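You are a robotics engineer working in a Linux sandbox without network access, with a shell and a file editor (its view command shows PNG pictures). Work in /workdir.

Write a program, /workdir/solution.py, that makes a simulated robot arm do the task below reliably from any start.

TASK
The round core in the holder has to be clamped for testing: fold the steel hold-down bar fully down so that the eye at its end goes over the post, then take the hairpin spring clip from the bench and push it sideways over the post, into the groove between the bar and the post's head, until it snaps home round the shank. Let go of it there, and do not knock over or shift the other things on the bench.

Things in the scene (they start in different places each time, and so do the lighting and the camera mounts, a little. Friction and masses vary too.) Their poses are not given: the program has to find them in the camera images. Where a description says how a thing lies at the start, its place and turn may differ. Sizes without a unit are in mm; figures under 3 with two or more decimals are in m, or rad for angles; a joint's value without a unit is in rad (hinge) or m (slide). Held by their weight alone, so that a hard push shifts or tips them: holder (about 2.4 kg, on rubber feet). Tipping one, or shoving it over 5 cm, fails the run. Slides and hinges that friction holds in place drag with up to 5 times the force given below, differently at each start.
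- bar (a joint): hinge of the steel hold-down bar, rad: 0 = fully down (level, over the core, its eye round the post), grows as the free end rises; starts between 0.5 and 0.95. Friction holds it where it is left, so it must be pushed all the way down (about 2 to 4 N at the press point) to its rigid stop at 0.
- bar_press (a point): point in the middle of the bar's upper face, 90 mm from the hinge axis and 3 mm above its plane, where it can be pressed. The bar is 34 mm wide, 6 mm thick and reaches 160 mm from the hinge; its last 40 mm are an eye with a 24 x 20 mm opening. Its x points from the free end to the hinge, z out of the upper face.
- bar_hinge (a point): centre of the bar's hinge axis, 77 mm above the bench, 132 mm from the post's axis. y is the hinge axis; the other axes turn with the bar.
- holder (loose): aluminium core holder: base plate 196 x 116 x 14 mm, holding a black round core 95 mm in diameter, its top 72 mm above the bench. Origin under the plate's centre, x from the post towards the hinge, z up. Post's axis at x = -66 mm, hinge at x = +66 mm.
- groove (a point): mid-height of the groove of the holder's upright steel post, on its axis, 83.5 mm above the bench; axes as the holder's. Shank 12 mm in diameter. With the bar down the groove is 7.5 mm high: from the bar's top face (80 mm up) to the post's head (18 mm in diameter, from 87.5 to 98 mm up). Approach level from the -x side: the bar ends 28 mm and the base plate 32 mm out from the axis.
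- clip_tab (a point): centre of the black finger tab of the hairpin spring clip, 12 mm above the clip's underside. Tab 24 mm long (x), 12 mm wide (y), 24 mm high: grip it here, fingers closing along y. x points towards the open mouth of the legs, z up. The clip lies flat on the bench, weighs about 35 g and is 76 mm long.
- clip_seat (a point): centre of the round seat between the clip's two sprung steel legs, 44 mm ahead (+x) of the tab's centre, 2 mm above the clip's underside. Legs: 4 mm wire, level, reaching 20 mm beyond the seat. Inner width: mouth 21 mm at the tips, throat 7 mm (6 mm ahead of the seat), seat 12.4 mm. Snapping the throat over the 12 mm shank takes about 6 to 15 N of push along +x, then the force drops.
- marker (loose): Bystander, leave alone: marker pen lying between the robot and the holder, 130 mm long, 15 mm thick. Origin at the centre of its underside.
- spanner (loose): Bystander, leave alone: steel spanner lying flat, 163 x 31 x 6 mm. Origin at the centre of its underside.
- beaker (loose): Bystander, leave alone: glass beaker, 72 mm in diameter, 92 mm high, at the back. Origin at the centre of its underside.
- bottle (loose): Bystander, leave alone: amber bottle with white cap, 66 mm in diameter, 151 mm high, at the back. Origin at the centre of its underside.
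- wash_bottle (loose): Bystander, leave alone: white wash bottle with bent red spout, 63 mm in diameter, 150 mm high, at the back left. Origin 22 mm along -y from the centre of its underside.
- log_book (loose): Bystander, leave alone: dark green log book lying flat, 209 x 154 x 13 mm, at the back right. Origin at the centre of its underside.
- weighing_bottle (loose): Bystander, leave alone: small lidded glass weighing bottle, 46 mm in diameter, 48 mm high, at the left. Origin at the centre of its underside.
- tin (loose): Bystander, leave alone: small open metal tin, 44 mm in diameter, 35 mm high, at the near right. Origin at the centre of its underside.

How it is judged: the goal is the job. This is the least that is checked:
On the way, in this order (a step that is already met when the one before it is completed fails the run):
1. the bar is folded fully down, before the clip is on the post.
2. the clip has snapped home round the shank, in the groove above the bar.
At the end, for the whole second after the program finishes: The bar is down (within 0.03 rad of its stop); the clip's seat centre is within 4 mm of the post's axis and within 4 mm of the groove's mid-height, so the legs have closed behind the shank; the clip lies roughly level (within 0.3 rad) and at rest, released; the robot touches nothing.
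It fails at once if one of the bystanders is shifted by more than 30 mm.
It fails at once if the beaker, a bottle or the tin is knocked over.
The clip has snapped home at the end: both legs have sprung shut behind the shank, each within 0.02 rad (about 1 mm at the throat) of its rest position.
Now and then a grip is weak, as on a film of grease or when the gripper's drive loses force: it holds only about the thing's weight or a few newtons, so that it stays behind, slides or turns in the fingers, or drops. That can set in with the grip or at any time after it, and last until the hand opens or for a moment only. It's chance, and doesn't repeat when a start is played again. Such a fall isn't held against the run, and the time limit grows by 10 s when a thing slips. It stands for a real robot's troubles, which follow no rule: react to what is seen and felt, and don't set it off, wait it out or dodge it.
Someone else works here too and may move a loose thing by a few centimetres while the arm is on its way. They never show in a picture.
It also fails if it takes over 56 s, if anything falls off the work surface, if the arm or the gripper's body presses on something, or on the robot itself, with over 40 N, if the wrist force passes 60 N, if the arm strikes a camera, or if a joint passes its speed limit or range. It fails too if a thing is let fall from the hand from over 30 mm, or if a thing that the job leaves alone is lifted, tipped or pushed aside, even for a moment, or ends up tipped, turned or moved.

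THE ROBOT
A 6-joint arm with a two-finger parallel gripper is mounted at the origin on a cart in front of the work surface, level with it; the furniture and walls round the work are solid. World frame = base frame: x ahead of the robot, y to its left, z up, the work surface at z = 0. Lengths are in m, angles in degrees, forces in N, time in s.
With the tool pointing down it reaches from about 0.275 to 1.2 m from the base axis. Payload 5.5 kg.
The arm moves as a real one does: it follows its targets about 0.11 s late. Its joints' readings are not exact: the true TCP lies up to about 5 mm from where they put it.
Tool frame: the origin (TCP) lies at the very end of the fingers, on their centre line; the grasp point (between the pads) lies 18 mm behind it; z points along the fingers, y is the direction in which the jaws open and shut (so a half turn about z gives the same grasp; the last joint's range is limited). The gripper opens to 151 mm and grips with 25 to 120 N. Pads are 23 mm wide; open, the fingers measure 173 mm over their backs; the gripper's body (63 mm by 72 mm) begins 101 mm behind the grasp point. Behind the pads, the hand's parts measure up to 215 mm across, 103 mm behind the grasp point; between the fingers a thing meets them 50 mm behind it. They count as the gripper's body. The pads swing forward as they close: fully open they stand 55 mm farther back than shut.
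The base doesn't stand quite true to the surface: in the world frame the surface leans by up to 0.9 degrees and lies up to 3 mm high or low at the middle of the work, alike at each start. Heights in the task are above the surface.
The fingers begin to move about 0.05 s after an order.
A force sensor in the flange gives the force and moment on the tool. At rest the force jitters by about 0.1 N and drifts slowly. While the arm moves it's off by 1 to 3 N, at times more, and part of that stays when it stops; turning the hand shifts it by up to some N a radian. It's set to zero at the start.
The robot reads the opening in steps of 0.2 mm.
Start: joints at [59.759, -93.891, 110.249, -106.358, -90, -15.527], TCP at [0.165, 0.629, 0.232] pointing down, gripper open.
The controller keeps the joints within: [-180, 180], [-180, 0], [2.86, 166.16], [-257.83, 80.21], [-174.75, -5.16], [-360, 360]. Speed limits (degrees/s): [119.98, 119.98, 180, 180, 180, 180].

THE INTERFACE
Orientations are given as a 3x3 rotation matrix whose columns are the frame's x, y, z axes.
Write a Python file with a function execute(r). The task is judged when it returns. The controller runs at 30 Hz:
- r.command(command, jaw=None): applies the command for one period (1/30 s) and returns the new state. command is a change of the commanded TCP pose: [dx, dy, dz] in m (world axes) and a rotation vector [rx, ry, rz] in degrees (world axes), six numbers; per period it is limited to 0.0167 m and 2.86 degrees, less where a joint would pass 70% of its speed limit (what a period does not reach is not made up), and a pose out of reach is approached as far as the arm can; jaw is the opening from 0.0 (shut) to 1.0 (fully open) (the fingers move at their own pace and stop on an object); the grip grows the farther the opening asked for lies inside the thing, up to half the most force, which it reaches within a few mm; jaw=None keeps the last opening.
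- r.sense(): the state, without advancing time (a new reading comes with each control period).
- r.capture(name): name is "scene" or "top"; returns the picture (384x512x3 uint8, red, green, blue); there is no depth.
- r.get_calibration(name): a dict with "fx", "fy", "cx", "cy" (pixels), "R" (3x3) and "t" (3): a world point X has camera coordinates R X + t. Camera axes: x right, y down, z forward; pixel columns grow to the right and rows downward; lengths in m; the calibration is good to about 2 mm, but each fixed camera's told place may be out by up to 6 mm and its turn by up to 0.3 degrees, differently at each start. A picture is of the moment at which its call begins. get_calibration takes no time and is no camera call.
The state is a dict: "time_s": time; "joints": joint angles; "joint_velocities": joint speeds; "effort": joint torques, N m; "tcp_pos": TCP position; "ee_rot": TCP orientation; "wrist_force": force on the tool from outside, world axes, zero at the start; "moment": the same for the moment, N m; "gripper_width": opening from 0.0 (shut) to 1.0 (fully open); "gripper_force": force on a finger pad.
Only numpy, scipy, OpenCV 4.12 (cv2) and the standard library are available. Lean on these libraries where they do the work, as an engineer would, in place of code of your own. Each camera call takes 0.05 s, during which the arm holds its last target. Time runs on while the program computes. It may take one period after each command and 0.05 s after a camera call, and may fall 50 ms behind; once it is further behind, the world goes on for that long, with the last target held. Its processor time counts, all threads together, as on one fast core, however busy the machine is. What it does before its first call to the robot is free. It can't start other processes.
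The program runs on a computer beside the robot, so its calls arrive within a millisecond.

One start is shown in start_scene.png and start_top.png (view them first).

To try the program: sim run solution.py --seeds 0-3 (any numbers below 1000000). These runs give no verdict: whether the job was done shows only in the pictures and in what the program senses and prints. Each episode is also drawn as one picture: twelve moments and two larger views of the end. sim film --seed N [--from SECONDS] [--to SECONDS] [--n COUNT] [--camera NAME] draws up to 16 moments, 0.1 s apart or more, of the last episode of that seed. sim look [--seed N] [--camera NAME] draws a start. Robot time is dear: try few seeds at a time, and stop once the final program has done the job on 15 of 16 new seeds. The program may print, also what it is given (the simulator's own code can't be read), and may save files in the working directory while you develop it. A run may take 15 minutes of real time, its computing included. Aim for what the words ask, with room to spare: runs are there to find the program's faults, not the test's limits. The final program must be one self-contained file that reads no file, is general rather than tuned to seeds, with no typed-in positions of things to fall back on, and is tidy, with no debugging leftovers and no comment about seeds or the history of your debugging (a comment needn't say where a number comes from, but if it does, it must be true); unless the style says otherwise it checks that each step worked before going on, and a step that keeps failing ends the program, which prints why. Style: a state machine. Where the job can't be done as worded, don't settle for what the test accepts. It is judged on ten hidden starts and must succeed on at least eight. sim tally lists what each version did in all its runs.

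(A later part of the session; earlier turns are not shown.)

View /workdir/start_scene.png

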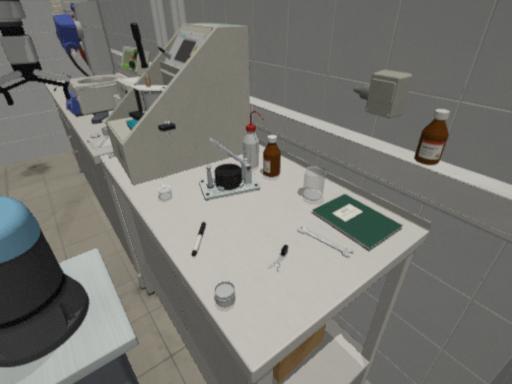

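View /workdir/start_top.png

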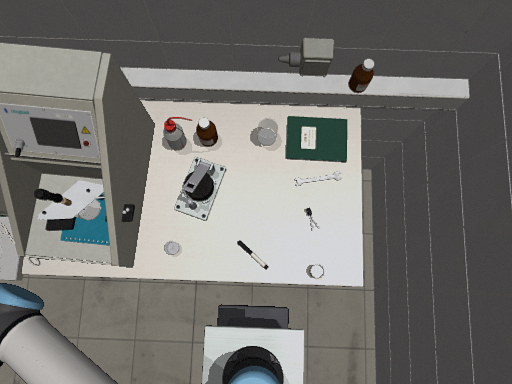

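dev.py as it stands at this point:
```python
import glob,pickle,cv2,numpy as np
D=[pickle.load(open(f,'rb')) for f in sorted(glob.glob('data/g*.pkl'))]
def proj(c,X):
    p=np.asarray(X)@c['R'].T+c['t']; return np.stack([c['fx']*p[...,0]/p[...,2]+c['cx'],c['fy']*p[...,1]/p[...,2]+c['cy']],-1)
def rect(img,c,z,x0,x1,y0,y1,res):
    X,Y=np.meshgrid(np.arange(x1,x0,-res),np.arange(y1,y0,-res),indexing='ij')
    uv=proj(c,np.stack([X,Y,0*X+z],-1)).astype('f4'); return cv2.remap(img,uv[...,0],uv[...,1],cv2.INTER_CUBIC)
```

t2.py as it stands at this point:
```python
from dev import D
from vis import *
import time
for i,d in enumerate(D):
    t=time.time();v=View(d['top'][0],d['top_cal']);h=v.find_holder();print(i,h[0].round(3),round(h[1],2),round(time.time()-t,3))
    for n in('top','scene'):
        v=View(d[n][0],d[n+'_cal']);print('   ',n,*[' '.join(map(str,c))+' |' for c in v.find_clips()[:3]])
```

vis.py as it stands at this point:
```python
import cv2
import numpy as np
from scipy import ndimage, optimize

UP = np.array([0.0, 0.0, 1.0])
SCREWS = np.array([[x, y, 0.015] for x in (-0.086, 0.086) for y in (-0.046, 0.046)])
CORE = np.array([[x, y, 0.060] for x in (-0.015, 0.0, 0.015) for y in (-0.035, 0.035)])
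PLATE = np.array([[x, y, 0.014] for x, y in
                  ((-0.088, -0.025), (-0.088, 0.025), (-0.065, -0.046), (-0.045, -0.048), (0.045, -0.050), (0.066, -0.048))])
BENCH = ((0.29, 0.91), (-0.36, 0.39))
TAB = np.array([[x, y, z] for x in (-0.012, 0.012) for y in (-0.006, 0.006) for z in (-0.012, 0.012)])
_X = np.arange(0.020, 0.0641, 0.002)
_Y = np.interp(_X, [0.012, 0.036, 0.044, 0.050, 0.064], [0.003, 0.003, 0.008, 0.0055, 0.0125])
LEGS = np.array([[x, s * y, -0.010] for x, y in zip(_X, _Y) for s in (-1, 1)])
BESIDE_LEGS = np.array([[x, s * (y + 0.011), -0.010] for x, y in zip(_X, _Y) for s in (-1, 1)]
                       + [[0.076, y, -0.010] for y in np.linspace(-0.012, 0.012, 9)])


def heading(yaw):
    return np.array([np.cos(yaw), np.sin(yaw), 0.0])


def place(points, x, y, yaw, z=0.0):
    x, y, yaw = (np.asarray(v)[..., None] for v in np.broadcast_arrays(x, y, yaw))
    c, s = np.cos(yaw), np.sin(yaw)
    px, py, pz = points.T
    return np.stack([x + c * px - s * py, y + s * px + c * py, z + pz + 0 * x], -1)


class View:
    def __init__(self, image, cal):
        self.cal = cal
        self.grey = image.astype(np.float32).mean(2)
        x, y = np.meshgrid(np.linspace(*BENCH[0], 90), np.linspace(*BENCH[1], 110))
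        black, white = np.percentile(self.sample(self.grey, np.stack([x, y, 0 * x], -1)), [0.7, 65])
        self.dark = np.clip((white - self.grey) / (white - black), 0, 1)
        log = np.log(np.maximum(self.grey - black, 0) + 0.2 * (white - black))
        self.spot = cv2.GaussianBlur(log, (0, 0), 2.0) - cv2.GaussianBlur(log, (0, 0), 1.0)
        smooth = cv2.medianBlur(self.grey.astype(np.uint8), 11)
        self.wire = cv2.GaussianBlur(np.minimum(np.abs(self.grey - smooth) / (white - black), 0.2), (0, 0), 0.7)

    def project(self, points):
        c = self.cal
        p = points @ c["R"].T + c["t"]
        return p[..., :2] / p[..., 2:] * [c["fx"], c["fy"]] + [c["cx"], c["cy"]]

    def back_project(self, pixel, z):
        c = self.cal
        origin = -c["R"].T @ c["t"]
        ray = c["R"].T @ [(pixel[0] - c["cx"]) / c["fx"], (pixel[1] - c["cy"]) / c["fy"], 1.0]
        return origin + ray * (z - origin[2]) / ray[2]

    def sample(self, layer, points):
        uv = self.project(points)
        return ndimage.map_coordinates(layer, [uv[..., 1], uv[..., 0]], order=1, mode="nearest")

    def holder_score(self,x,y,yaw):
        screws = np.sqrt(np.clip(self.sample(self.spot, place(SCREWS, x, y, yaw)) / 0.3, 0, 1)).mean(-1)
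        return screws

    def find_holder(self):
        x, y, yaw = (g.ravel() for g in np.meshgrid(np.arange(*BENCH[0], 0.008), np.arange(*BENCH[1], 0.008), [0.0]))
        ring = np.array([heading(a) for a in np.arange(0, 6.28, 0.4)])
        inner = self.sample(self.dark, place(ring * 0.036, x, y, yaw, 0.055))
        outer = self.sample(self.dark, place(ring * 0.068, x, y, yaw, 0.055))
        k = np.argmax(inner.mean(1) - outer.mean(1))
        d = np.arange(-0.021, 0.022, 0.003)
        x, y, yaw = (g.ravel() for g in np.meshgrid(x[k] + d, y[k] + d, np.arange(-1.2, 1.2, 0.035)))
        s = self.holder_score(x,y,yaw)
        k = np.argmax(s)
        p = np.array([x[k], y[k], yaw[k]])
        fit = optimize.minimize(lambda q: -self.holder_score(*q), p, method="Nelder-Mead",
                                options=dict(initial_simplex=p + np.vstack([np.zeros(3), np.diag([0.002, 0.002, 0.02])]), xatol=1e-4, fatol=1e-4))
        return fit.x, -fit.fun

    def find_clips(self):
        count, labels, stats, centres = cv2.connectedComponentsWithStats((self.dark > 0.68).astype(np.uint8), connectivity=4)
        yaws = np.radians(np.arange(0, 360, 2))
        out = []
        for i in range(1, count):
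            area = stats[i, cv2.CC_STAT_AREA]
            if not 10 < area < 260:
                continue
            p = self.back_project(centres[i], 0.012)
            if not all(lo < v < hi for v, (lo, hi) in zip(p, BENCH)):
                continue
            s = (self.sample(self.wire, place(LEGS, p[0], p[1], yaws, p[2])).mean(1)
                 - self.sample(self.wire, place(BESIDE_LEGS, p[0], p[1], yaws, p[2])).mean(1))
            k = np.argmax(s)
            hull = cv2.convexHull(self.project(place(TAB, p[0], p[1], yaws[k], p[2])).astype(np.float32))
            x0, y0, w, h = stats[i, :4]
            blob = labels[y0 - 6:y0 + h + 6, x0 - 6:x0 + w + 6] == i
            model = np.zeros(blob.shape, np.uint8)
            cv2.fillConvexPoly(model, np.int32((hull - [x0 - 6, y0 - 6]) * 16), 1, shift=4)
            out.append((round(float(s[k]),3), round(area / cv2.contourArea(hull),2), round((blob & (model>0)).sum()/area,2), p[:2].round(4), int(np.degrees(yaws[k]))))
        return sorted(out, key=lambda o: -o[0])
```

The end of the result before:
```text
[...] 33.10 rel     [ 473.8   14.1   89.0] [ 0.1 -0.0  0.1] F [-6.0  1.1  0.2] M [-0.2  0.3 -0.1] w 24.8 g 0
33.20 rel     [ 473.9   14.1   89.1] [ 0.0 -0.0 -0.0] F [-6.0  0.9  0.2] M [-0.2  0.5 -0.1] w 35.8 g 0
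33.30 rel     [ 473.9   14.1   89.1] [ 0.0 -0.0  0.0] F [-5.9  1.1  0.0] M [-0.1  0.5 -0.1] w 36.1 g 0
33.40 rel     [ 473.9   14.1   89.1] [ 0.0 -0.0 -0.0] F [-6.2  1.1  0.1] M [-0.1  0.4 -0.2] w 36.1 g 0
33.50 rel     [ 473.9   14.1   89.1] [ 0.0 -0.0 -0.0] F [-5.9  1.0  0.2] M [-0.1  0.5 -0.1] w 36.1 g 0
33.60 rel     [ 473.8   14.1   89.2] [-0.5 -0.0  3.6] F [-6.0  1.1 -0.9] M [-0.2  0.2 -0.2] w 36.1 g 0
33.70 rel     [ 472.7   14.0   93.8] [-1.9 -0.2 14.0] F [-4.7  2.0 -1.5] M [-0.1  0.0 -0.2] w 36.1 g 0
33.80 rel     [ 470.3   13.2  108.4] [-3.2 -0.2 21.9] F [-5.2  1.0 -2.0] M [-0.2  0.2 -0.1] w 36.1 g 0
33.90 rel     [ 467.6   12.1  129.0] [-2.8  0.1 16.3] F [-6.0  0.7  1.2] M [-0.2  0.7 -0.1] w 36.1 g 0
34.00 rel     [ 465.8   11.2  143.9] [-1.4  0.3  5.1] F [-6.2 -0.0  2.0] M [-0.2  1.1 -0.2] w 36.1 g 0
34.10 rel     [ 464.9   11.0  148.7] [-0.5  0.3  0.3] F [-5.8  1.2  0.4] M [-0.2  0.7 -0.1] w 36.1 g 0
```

```bash
cd /workdir; python3 -c "
import glob,pickle,cv2,numpy as np
d=pickle.load(open(sorted(glob.glob('data/r*.pkl'))[-1],'rb'))
z=lambda k,x,y:cv2.resize(d['pics'][k]['scene'][y:y+100,x:x+100,::-1],None,fx=6,fy=6,interpolation=cv2.INTER_CUBIC)
cv2.imwrite('z.png',np.vstack([np.hstack([z('atclip',230,230),z('lifted',230,220),z('stage',150,140)]),np.hstack([z(k,180,140) for k in('pre','pushed','end')])]))"
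```

View /workdir/z.png

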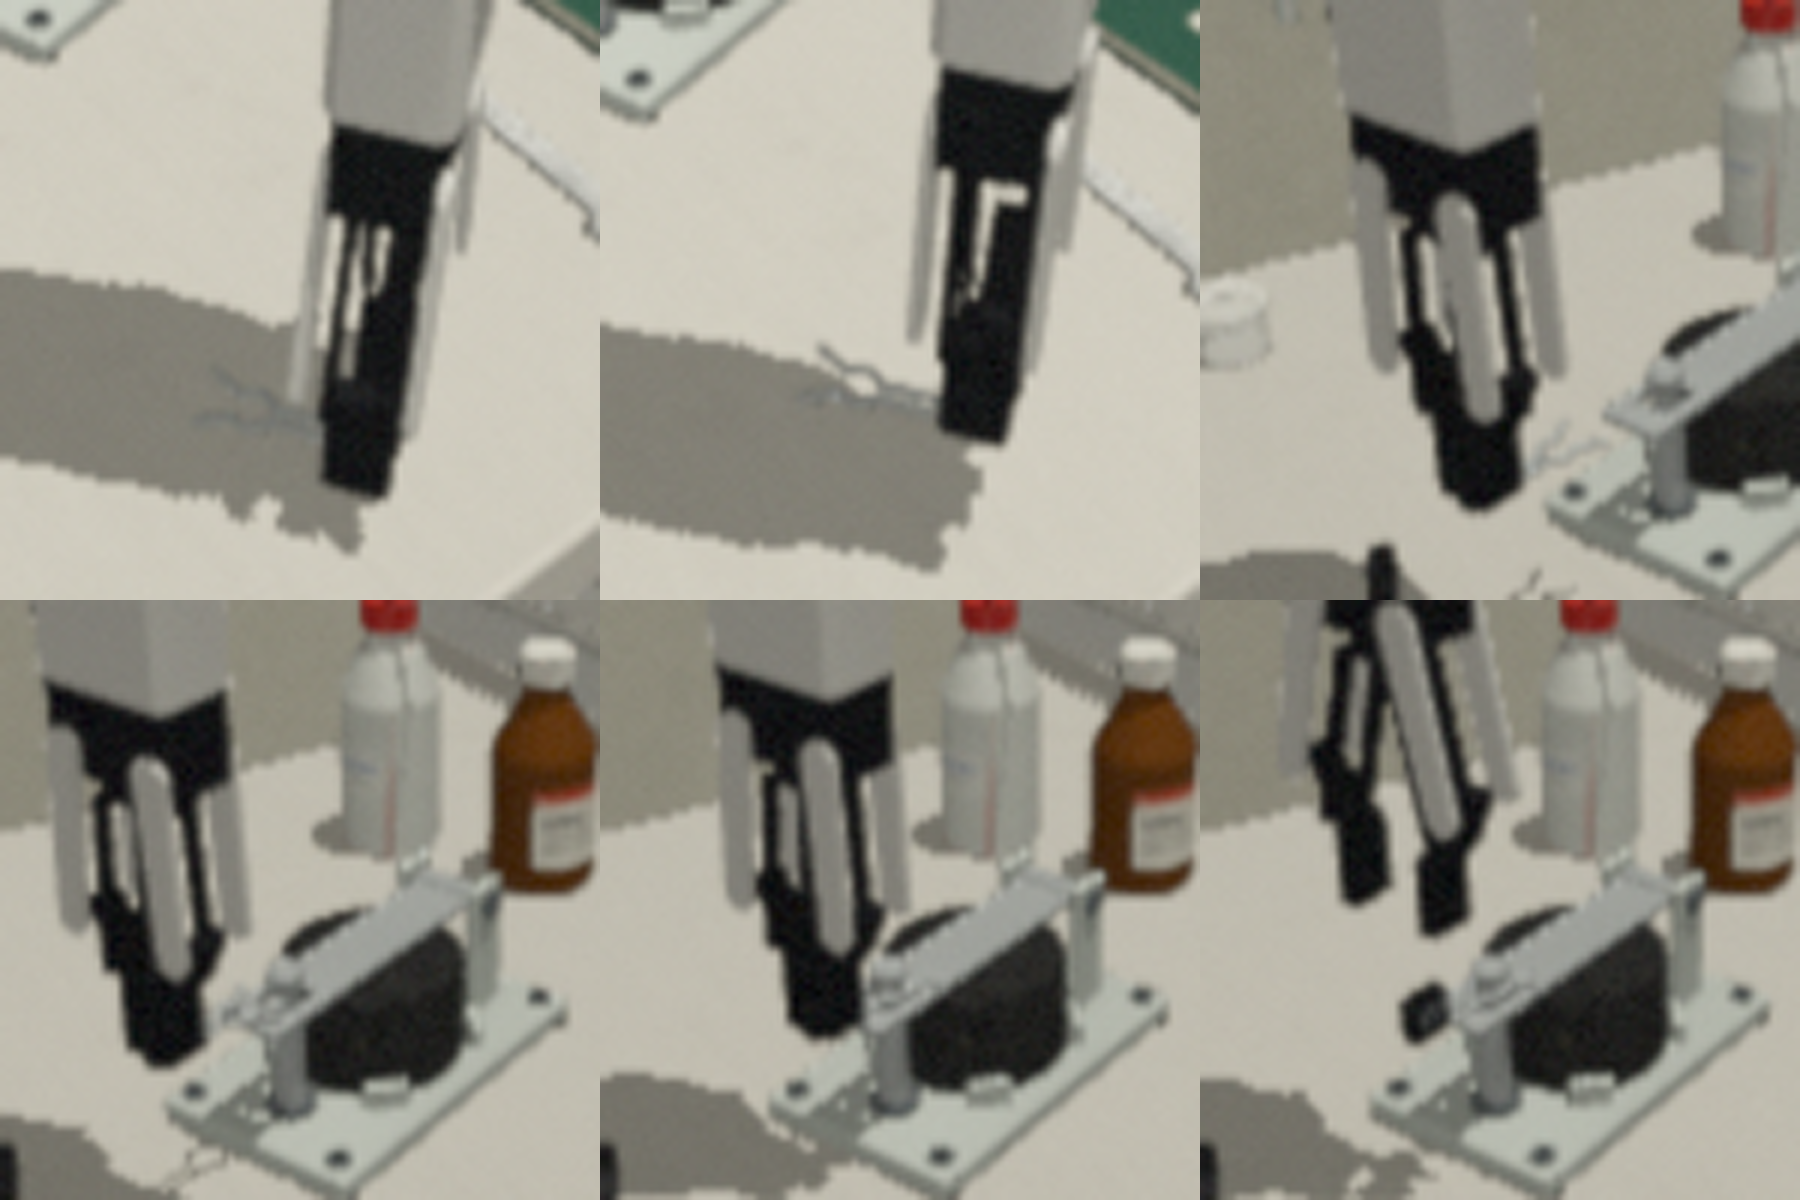

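```bash
cd /workdir; cat > solution.py <<'E'
"""Fold the hold-down bar of the core holder and lock it with the hairpin clip.

The cameras give the holder and the clip to about a centimetre. The heights of
the bar and the bench and the axis of the post are then found by touch, which
also tells how far the top camera and the arm disagree. Units: m, rad, N, s.
"""
from collections import Counter, namedtuple

import cv2
import numpy as np
from scipy import ndimage, optimize

RATE = 30
UP = np.array([0.0, 0.0, 1.0])

# Work cell. PARK lies in front of the cabinet and out of both cameras' way.
BENCH = ((0.29, 0.91), (-0.37, 0.39))
PARK = np.array([0.20, 0.30, 0.22])
PARK_APPROACH = np.array([0.38, 0.10, 0.20])
TRAVEL_Z = 0.135

# Hand.
FULL_OPENING = 0.151
FINGER_LINK = 0.080
HALF_PAD = 0.0115
SENSOR_TO_TCP = 0.38
PICK_OPENING = 0.036
FEEL_OPENING = 0.056
LIGHT_GRIP = 0.011
TAB_READING = (0.005, 0.014)
GRIP_HEIGHT = 0.005

# Holder, in its own frame.
POST_X, HINGE_X, HINGE_Z, BAR_TOP, HEAD_RADIUS = -0.066, 0.066, 0.077, 0.080, 0.009
HALF_PLATE = np.array([0.098, 0.058])
SCREWS = np.array([[-0.086, -0.046, 0.015], [0.086, -0.046, 0.015],
                   [-0.086, 0.046, 0.015], [0.086, 0.046, 0.015]])
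RING = np.array([[np.cos(a), np.sin(a), 0.0] for a in np.arange(16) * np.pi / 8])

# Clip, about the centre of its tab. THROAT_AHEAD is where the shank first meets the legs.
TAB_Z, SEAT_AHEAD, THROAT_AHEAD, LANDING_AHEAD = 0.012, 0.044, 0.056, 0.078
TAB = np.array([[x, y, z] for x in (-0.012, 0.012) for y in (-0.006, 0.006) for z in (-0.012, 0.012)])
LEG_X = np.arange(0.020, 0.065, 0.002)
LEG_Y = np.interp(LEG_X, [0.036, 0.044, 0.050, 0.064], [0.003, 0.008, 0.0055, 0.0125])
LEGS = np.array([[x, side * y, -0.010] for x, y in zip(LEG_X, LEG_Y) for side in (-1, 1)])
BESIDE_LEGS = np.array([[x, side * (y + 0.011), -0.010] for x, y in zip(LEG_X, LEG_Y) for side in (-1, 1)]
                       + [[0.076, y, -0.010] for y in np.linspace(-0.012, 0.012, 9)])
YAWS = np.radians(np.arange(0, 360, 2))

MAX_ENTRIES = 5

Tab = namedtuple("Tab", "pos leg_scores")


class GiveUp(Exception):
    """The job cannot be finished; the message says why."""


def heading(yaw):
    return np.array([np.cos(yaw), np.sin(yaw), 0.0])


def wrap(angle):
    return (angle + np.pi) % (2 * np.pi) - np.pi


def flat(point):
    return np.array([point[0], point[1], 0.0])


def place(points, x, y, yaw, z=0.0):
    """Model points in the world, for one level pose or for arrays of poses."""
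    x, y, yaw = (v[..., None] for v in np.broadcast_arrays(x, y, yaw))
    c, s = np.cos(yaw), np.sin(yaw)
    px, py, pz = points.T
    return np.stack([x + c * px - s * py, y + s * px + c * py, z + pz + np.zeros_like(x)], -1)


def in_holder_frame(point, holder):
    d = flat(point) - flat(holder)
    return np.array([d @ heading(holder[2]), d @ heading(holder[2] + np.pi / 2)])


def bench_grid(step):
    x, y = np.meshgrid(np.arange(*BENCH[0], step), np.arange(*BENCH[1], step), indexing="ij")
    return np.stack([x, y, np.zeros_like(x)], -1)


def setback(opening):
    """How far the fingertips stand behind the TCP at this opening."""
    return FINGER_LINK - np.sqrt(FINGER_LINK ** 2 - opening ** 2 / 4)


class View:
    """One picture, as layers that respond to dark bodies, screw heads and thin wire."""

    def __init__(self, image, calibration):
        self.cal = calibration
        grey = image.astype(np.float32).mean(2)
        black, white = np.percentile(self.sample(grey, bench_grid(0.007)), [0.5, 75])
        level = np.maximum(grey - black, 0) / (white - black)
        self.dark = 1 - np.minimum(level, 1)
        log = np.log(level + 0.2).astype(np.float32)
        self.spot = cv2.GaussianBlur(log, (0, 0), 2.0) - cv2.GaussianBlur(log, (0, 0), 1.0)
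        thin = cv2.morphologyEx(log, cv2.MORPH_BLACKHAT, np.ones((6, 6), np.uint8), anchor=(-1, -1))
        self.wire = cv2.GaussianBlur(np.minimum(thin, 0.2), (0, 0), 0.7)

    def project(self, points):
        c = self.cal
        p = points @ c["R"].T + c["t"]
        return p[..., :2] / p[..., 2:] * [c["fx"], c["fy"]] + [c["cx"], c["cy"]]

    def back_project(self, pixel, z):
        c = self.cal
        origin = -c["R"].T @ c["t"]
        ray = c["R"].T @ [(pixel[0] - c["cx"]) / c["fx"], (pixel[1] - c["cy"]) / c["fy"], 1.0]
        return origin + ray * (z - origin[2]) / ray[2]

    def sample(self, layer, points):
        uv = self.project(points)
        return ndimage.map_coordinates(layer, [uv[..., 1], uv[..., 0]], order=1, mode="nearest")

    def fit_holder(self, guess, reach, turn, screws=SCREWS):
        """Pose (x, y, yaw) near the guess that puts the screws on dark spots, and its score (0 to 1)."""
        def score(x, y, yaw):
            spots = np.maximum(self.sample(self.spot, place(screws, x, y, yaw)), 0)
            return (spots / (spots + 0.1)).mean(-1)

        shifts = np.arange(-reach, reach + 1e-6, 0.003)
        grid = np.stack(np.meshgrid(shifts, shifts, np.arange(-turn, turn + 1e-6, 0.03)), -1)
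        poses = guess + grid.reshape(-1, 3)
        best = poses[np.argmax(score(*poses.T))]
        simplex = best + np.vstack([np.zeros(3), np.diag([0.002, 0.002, 0.02])])
        fit = optimize.minimize(lambda pose: -score(*pose), best, method="Nelder-Mead",
                                options={"initial_simplex": simplex, "xatol": 1e-4, "fatol": 1e-3})
        return fit.x, -fit.fun

    def find_holder(self):
        """Try the screw pattern on each dark disc of the core's size; the post end faces the robot."""
        x, y, _ = np.moveaxis(bench_grid(0.008), -1, 0)
        inner, outer = (self.sample(self.dark, place(RING * radius, x, y, 0.0, 0.055)).mean(-1)
                        for radius in (0.036, 0.068))
        disc = inner - outer
        peaks = np.flatnonzero(disc == ndimage.maximum_filter(disc, 11))
        peaks = peaks[np.argsort(-disc.flat[peaks])[:4]]
        fits = [self.fit_holder(np.array([x.flat[k], y.flat[k], 0.0]), 0.021, 1.2) for k in peaks]
        return max(fits, key=lambda fit: fit[1])

    def tabs(self, z):
        """Centres of the dark blobs that have the size of a clip's tab at height z."""
        found = []
        for threshold in (0.62, 0.72, 0.82):
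            mask = (self.dark > threshold).astype(np.uint8)
            _, _, stats, centres = cv2.connectedComponentsWithStats(mask, connectivity=4)
            for area, centre in zip(stats[1:, cv2.CC_STAT_AREA], centres[1:]):
                if not 12 < area < 300:
                    continue
                pos = self.back_project(centre, z)
                if not all(low < v < high for v, (low, high) in zip(pos, BENCH)):
                    continue
                outlines = self.project(place(TAB, pos[0], pos[1], YAWS[:90:10], z)).astype(np.float32)
                sizes = [cv2.contourArea(cv2.convexHull(outline)) for outline in outlines]
                is_new = all(np.linalg.norm(pos - other) > 0.008 for other in found)
                if 0.5 * min(sizes) < area < 1.3 * max(sizes) and is_new:
                    found.append(pos)
        return found

    def clips(self):
        """Tabs on the bench, each with the evidence for a pair of legs at every heading."""
        def wire(points, pos):
            return self.sample(self.wire, place(points, pos[0], pos[1], YAWS, pos[2])).mean(-1)

        return [Tab(pos, wire(LEGS, pos) - wire(BESIDE_LEGS, pos)) for pos in self.tabs(TAB_Z)]

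    def free_spot(self, near):
        """A bare patch of bench with room for the clip and the fingers, close to a point."""
        step = 0.004
        grid = bench_grid(step)
        clutter = cv2.morphologyEx(cv2.GaussianBlur(self.dark, (0, 0), 0.7), cv2.MORPH_GRADIENT, np.ones((3, 3)))
        bare = (self.sample(np.maximum(clutter, self.wire), grid) < 0.09) & (self.sample(self.dark, grid) < 0.5)
        room = ndimage.distance_transform_edt(np.pad(bare, 1))[1:-1, 1:-1] * step
        merit = np.minimum(room, 0.085) - 0.08 * np.linalg.norm(grid - flat(near), axis=-1)
        merit[grid[..., 1] > near[1]] = -np.inf
        return grid.reshape(-1, 3)[np.argmax(merit)]


def find_clip(top, scene, holder):
    """The clip's pose (x, y, yaw) in the top view and its tab in the scene view (or None); None if unseen."""
    scene_tabs = scene.clips()
    best, best_score = None, 0.07
    for tab in top.clips():
        if np.all(np.abs(in_holder_frame(tab.pos, holder)) < HALF_PLATE + 0.008):
            continue
        twins = [t for t in scene_tabs if np.linalg.norm(t.pos - tab.pos) < 0.03]
        for twin in twins or [None]:
            scores = tab.leg_scores + (twin.leg_scores if twin else 0)
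            if scores.max() > best_score:
                best_score = scores.max()
                best = np.array([*tab.pos[:2], YAWS[np.argmax(scores)]]), twin
    return best
E
sed -i 's/np.ones((6, 6), np.uint8), anchor=(-1, -1))/np.ones((7, 7), np.uint8))/' solution.py
cat > t2.py <<'E'
from dev import D
from solution import *
import time,glob,pickle
np.set_printoptions(precision=3,suppress=True)
for i,d in enumerate(D):
    t=time.time();v=View(d['top'][0],d['top_cal']);s=View(d['scene'][0],d['scene_cal']);h,sc=v.find_holder()
    hs,ss=s.fit_holder(h,.03,.06,SCREWS[:3]); c=find_clip(v,s,h);t=time.time()-t
    print(i,h,round(sc,2),'scene',hs-h,round(ss,2),'clip',c[0],c[1].pos[:2]-c[0][:2] if c[1] else None,'free',v.free_spot(flat(h)-.14*heading(h[2]))[:2],round(t,2))
    for w in (v,s): print('     ',*['%s %.3f %d|'%(t.pos[:2],t.leg_scores.max(),2*t.leg_scores.argmax()) for t in sorted(w.clips(),key=lambda t:-t.leg_scores.max())[:4]])
for f in sorted(glob.glob('data/r*.pkl'))[:2]:
    d=pickle.load(open(f,'rb'));h,_=View(d['pics']['start']['top'],d['cal']['top']).find_holder()
    for k,p in d['pics'].items():
        s=View(p['scene'],d['cal']['scene']);print(k,*s.fit_holder(h,.03,.09,SCREWS[:3]),*['%s %.3f %d|'%(t.pos[:2],t.leg_scores.max(),2*t.leg_scores.argmax()) for t in sorted(s.clips(),key=lambda t:-t.leg_scores.max())[:4]])
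d=pickle.load(open(sorted(glob.glob('data/r*.pkl'))[2],'rb'));h,_=View(d['pics']['start']['top'],d['cal']['top']).find_holder()
for k,p in d['pics'].items():
    s=View(p['scene'],d['cal']['scene']);hs=s.fit_holder(h,.03,.09,SCREWS[:3]);print(k,*hs,[in_holder_frame(t,hs[0]) for t in s.tabs(.093)] if k=='end' else '')
E
python3 t2.py
```

```text
0 [ 0.599  0.147 -0.283] 0.8 scene [-0.007  0.008  0.013] 0.67 clip [ 0.47  -0.152  4.608] [-0.008  0.004] free [0.45  0.014] 1.57
      [ 0.47  -0.152] 0.101 264| [0.537 0.164] 0.085 264| [0.632 0.189] 0.069 188| [0.662 0.109] 0.053 288|
      [ 0.462 -0.148] 0.127 266| [0.368 0.097] 0.100 70|
1 [0.568 0.057 0.319] 0.82 scene [ 0.009 -0.003 -0.   ] 0.7 clip [ 0.471 -0.273  2.199] [ 0.007 -0.009] free [ 0.414 -0.074] 0.83
      [ 0.471 -0.273] 0.136 124| [0.503 0.038] 0.081 46| [0.557 0.048] 0.069 192| [0.759 0.283] 0.051 232|
      [ 0.479 -0.282] 0.130 126| [0.374 0.065] 0.093 68|
2 [0.539 0.098 0.064] 0.83 scene [0.    0.009 0.002] 0.7 clip [ 0.456 -0.323  2.234] [-0.002  0.007] free [ 0.414 -0.05 ] 0.29
      [ 0.456 -0.323] 0.139 128| [0.476 0.088] 0.090 340| [0.841 0.298] 0.071 242| [0.816 0.289] 0.068 16|
      [ 0.454 -0.316] 0.128 128| [0.344 0.071] 0.093 72|
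3 [ 0.631  0.116 -0.342] 0.83 scene [ 0.002  0.009 -0.012] 0.68 clip [ 0.587 -0.238  0.593] [-0.001  0.002] free [0.498 0.002] 0.34
      [0.833 0.336] 0.079 20| [ 0.587 -0.238] 0.077 34| [ 0.751 -0.165] 0.058 0| [0.797 0.289] 0.054 274|
      [ 0.586 -0.237] 0.145 34| [0.425 0.082] 0.108 62| [0.79  0.303] 0.078 60|
4 [ 0.625  0.146 -0.149] 0.82 scene [0.004 0.006 0.019] 0.63 clip [ 0.548 -0.33   1.361] [0.005 0.001] free [0.414 0.166] 0.27
      [ 0.548 -0.33 ] 0.129 78| [0.561 0.156] 0.076 332| [0.692 0.116] 0.073 168| [0.802 0.286] 0.070 14|
      [ 0.553 -0.328] 0.113 78| [0.764 0.211] 0.098 50| [0.777 0.132] 0.096 82| [0.376 0.055] 0.096 70|
5 [ 0.621  0.05  -0.305] 0.83 scene [0.006 0.006 0.008] 0.73 clip [ 0.561 -0.055  4.992] [0.005 0.003] free [ 0.454 -0.046] 0.25
      [ 0.561 -0.055] 0.115 286| [0.776 0.278] 0.073 22| [0.558 0.067] 0.073 322| [0.744 0.238] 0.072 28|
      [ 0.566 -0.052] 0.140 286| [0.584 0.108] 0.108 60| [0.404 0.053] 0.101 60| [0.753 0.163] 0.079 288|
6 [ 0.622  0.227 -0.192] 0.83 scene [-0.001  0.003  0.   ] 0.63 clip [ 0.587 -0.16   1.431] [-0.005  0.001] free [0.422 0.206] 0.29
      [ 0.587 -0.16 ] 0.140 82| [0.835 0.297] 0.083 14| [0.613 0.26 ] 0.075 200| [ 0.29  -0.295] 0.068 80|
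      [0.582 0.293] 0.123 66| [ 0.581 -0.16 ] 0.114 82| [0.39  0.021] 0.097 54| [0.739 0.272] 0.091 52|
7 [ 0.57   0.098 -0.073] 0.82 scene [ 0.005  0.012 -0.012] 0.72 clip [ 0.511 -0.159  0.454] [0.002 0.008] free [0.382 0.106] 0.25
      [ 0.511 -0.159] 0.117 26| [0.596 0.116] 0.045 304| [0.504 0.104] 0.044 334|
      [0.724 0.303] 0.111 274| [ 0.433 -0.005] 0.084 210| [ 0.513 -0.151] 0.079 26|
8 [0.51  0.241 0.197] 0.82 scene [0.006 0.006 0.016] 0.66 clip [ 0.468 -0.243  4.957] [0.006 0.003] free [0.514 0.086] 0.25
      [ 0.468 -0.243] 0.099 286| [0.825 0.284] 0.081 238| [0.799 0.274] 0.065 20| [0.522 0.268] 0.047 236|
      [0.648 0.345] 0.132 238| [ 0.475 -0.241] 0.105 284| [0.414 0.022] 0.101 56|
9 [0.598 0.123 0.193] 0.81 scene [-0.006  0.012  0.011] 0.65 clip [ 0.558 -0.1    4.189] [-0.006  0.005] free [ 0.458 -0.074] 0.24
      [ 0.558 -0.1  ] 0.132 242| [0.818 0.338] 0.080 20| [0.533 0.111] 0.077 348| [0.612 0.134] 0.066 332|
      [ 0.551 -0.095] 0.111 240| [0.742 0.332] 0.104 68| [0.401 0.017] 0.097 48| [0.752 0.161] 0.084 10|
10 [ 0.567  0.158 -0.247] 0.84 scene [0.008 0.012 0.002] 0.71 clip [ 0.524 -0.298  2.653] [0.006 0.002] free [0.486 0.022] 0.24
      [ 0.524 -0.298] 0.144 152| [0.867 0.302] 0.091 242| [0.802 0.247] 0.075 22| [0.565 0.184] 0.070 184|
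      [ 0.53  -0.295] 0.125 152| [0.414 0.106] 0.101 68|
11 [ 0.583  0.11  -0.333] 0.82 scene [0.004 0.002 0.016] 0.7 clip [ 0.502 -0.196  1.152] [0.003 0.   ] free [0.39  0.154] 0.37
      [0.519 0.129] 0.109 224| [ 0.502 -0.196] 0.097 66| [0.76  0.234] 0.083 30| [ 0.907 -0.302] 0.078 96|
      [ 0.504 -0.196] 0.096 66| [0.357 0.018] 0.096 62| [ 0.749 -0.101] 0.071 18|
12 [ 0.55   0.156 -0.234] 0.82 scene [-0.001 -0.003  0.013] 0.69 clip [ 0.514 -0.074  2.164] [-0.001 -0.006] free [0.374 0.186] 0.28
      [ 0.514 -0.074] 0.118 124| [0.537 0.184] 0.074 190| [0.613 0.121] 0.063 160| [0.844 0.33 ] 0.062 22|
      [ 0.513 -0.08 ] 0.104 124| [0.4   0.047] 0.085 56|
13 [ 0.54   0.187 -0.172] 0.85 scene [-0.005  0.004 -0.003] 0.67 clip [ 0.477 -0.132  5.794] [-0.005  0.002] free [0.498 0.042] 0.29
      [ 0.477 -0.132] 0.118 332| [0.511 0.215] 0.073 32| [0.606 0.157] 0.058 298| [0.804 0.348] 0.056 178|
      [0.387 0.058] 0.104 62| [ 0.472 -0.13 ] 0.101 330|
14 [0.544 0.162 0.254] 0.85 scene [ 0.003  0.004 -0.011] 0.71 clip [ 0.496 -0.223  3.979] [ 0.001 -0.   ] free [ 0.43  -0.002] 0.29
      [ 0.496 -0.223] 0.127 228| [0.775 0.279] 0.091 28| [0.837 0.339] 0.066 244| [0.812 0.323] 0.060 24|
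      [ 0.497 -0.223] 0.105 228| [0.354 0.115] 0.104 74| [0.677 0.379] 0.103 74|
15 [ 0.566  0.152 -0.317] 0.83 scene [ 0.005 -0.001  0.011] 0.64 clip [ 0.445 -0.064  5.899] [ 0.    -0.005] free [0.378 0.194] 0.27
      [ 0.445 -0.064] 0.105 340| [0.832 0.344] 0.085 244| [0.768 0.284] 0.083 26| [0.806 0.337] 0.077 12|
      [0.408 0.049] 0.102 56| [ 0.446 -0.069] 0.089 338|
start [ 0.592  0.155 -0.27 ] 0.6765892505645752 [ 0.462 -0.148] 0.127 266| [0.368 0.097] 0.099 70|
overbar [ 0.592  0.155 -0.27 ] 0.6734550595283508 [0.368 0.097] 0.100 70| [ 0.463 -0.147] 0.067 64|
straddle [ 0.592  0.155 -0.27 ] 0.6820434927940369 [ 0.463 -0.145] 0.124 264| [0.368 0.097] 0.099 70|
overclip [ 0.593  0.152 -0.304] 0.6247238516807556 [ 0.487 -0.078] 0.131 64| [0.368 0.097] 0.099 70| [ 0.479 -0.158] 0.090 266|
start [0.576 0.053 0.319] 0.7041468620300293 [ 0.479 -0.282] 0.131 126| [0.374 0.065] 0.094 68|
overbar [0.576 0.053 0.32 ] 0.6999837756156921 [ 0.479 -0.282] 0.129 126| [0.375 0.064] 0.090 68|
straddle [0.577 0.054 0.318] 0.7032610774040222 [ 0.479 -0.282] 0.125 126| [0.375 0.067] 0.091 68| [ 0.79  -0.234] 0.007 264|
overclip [0.577 0.054 0.314] 0.6752163767814636 [0.374 0.065] 0.093 68| [0.616 0.171] 0.090 216| [ 0.479 -0.282] 0.080 48|
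start [0.576 0.053 0.319] 0.7041468620300293 
overbar [0.576 0.053 0.32 ] 0.701904833316803 
straddle [0.577 0.054 0.318] 0.7042697072029114 
overclip [0.576 0.053 0.319] 0.6796748042106628 
atclip [0.577 0.054 0.317] 0.6800125241279602 
lifted [0.576 0.053 0.319] 0.6781600117683411 
stage [0.576 0.053 0.319] 0.6872108578681946 
pre [0.576 0.053 0.319] 0.6858031153678894 
pushed [0.578 0.054 0.317] 0.6783011555671692 
end [0.58  0.054 0.322] 0.6779022216796875 [array([-0.032,  0.011]), array([-0.114, -0.001]), array([-0.254, -0.008]), array([0.265, 0.074])]
```

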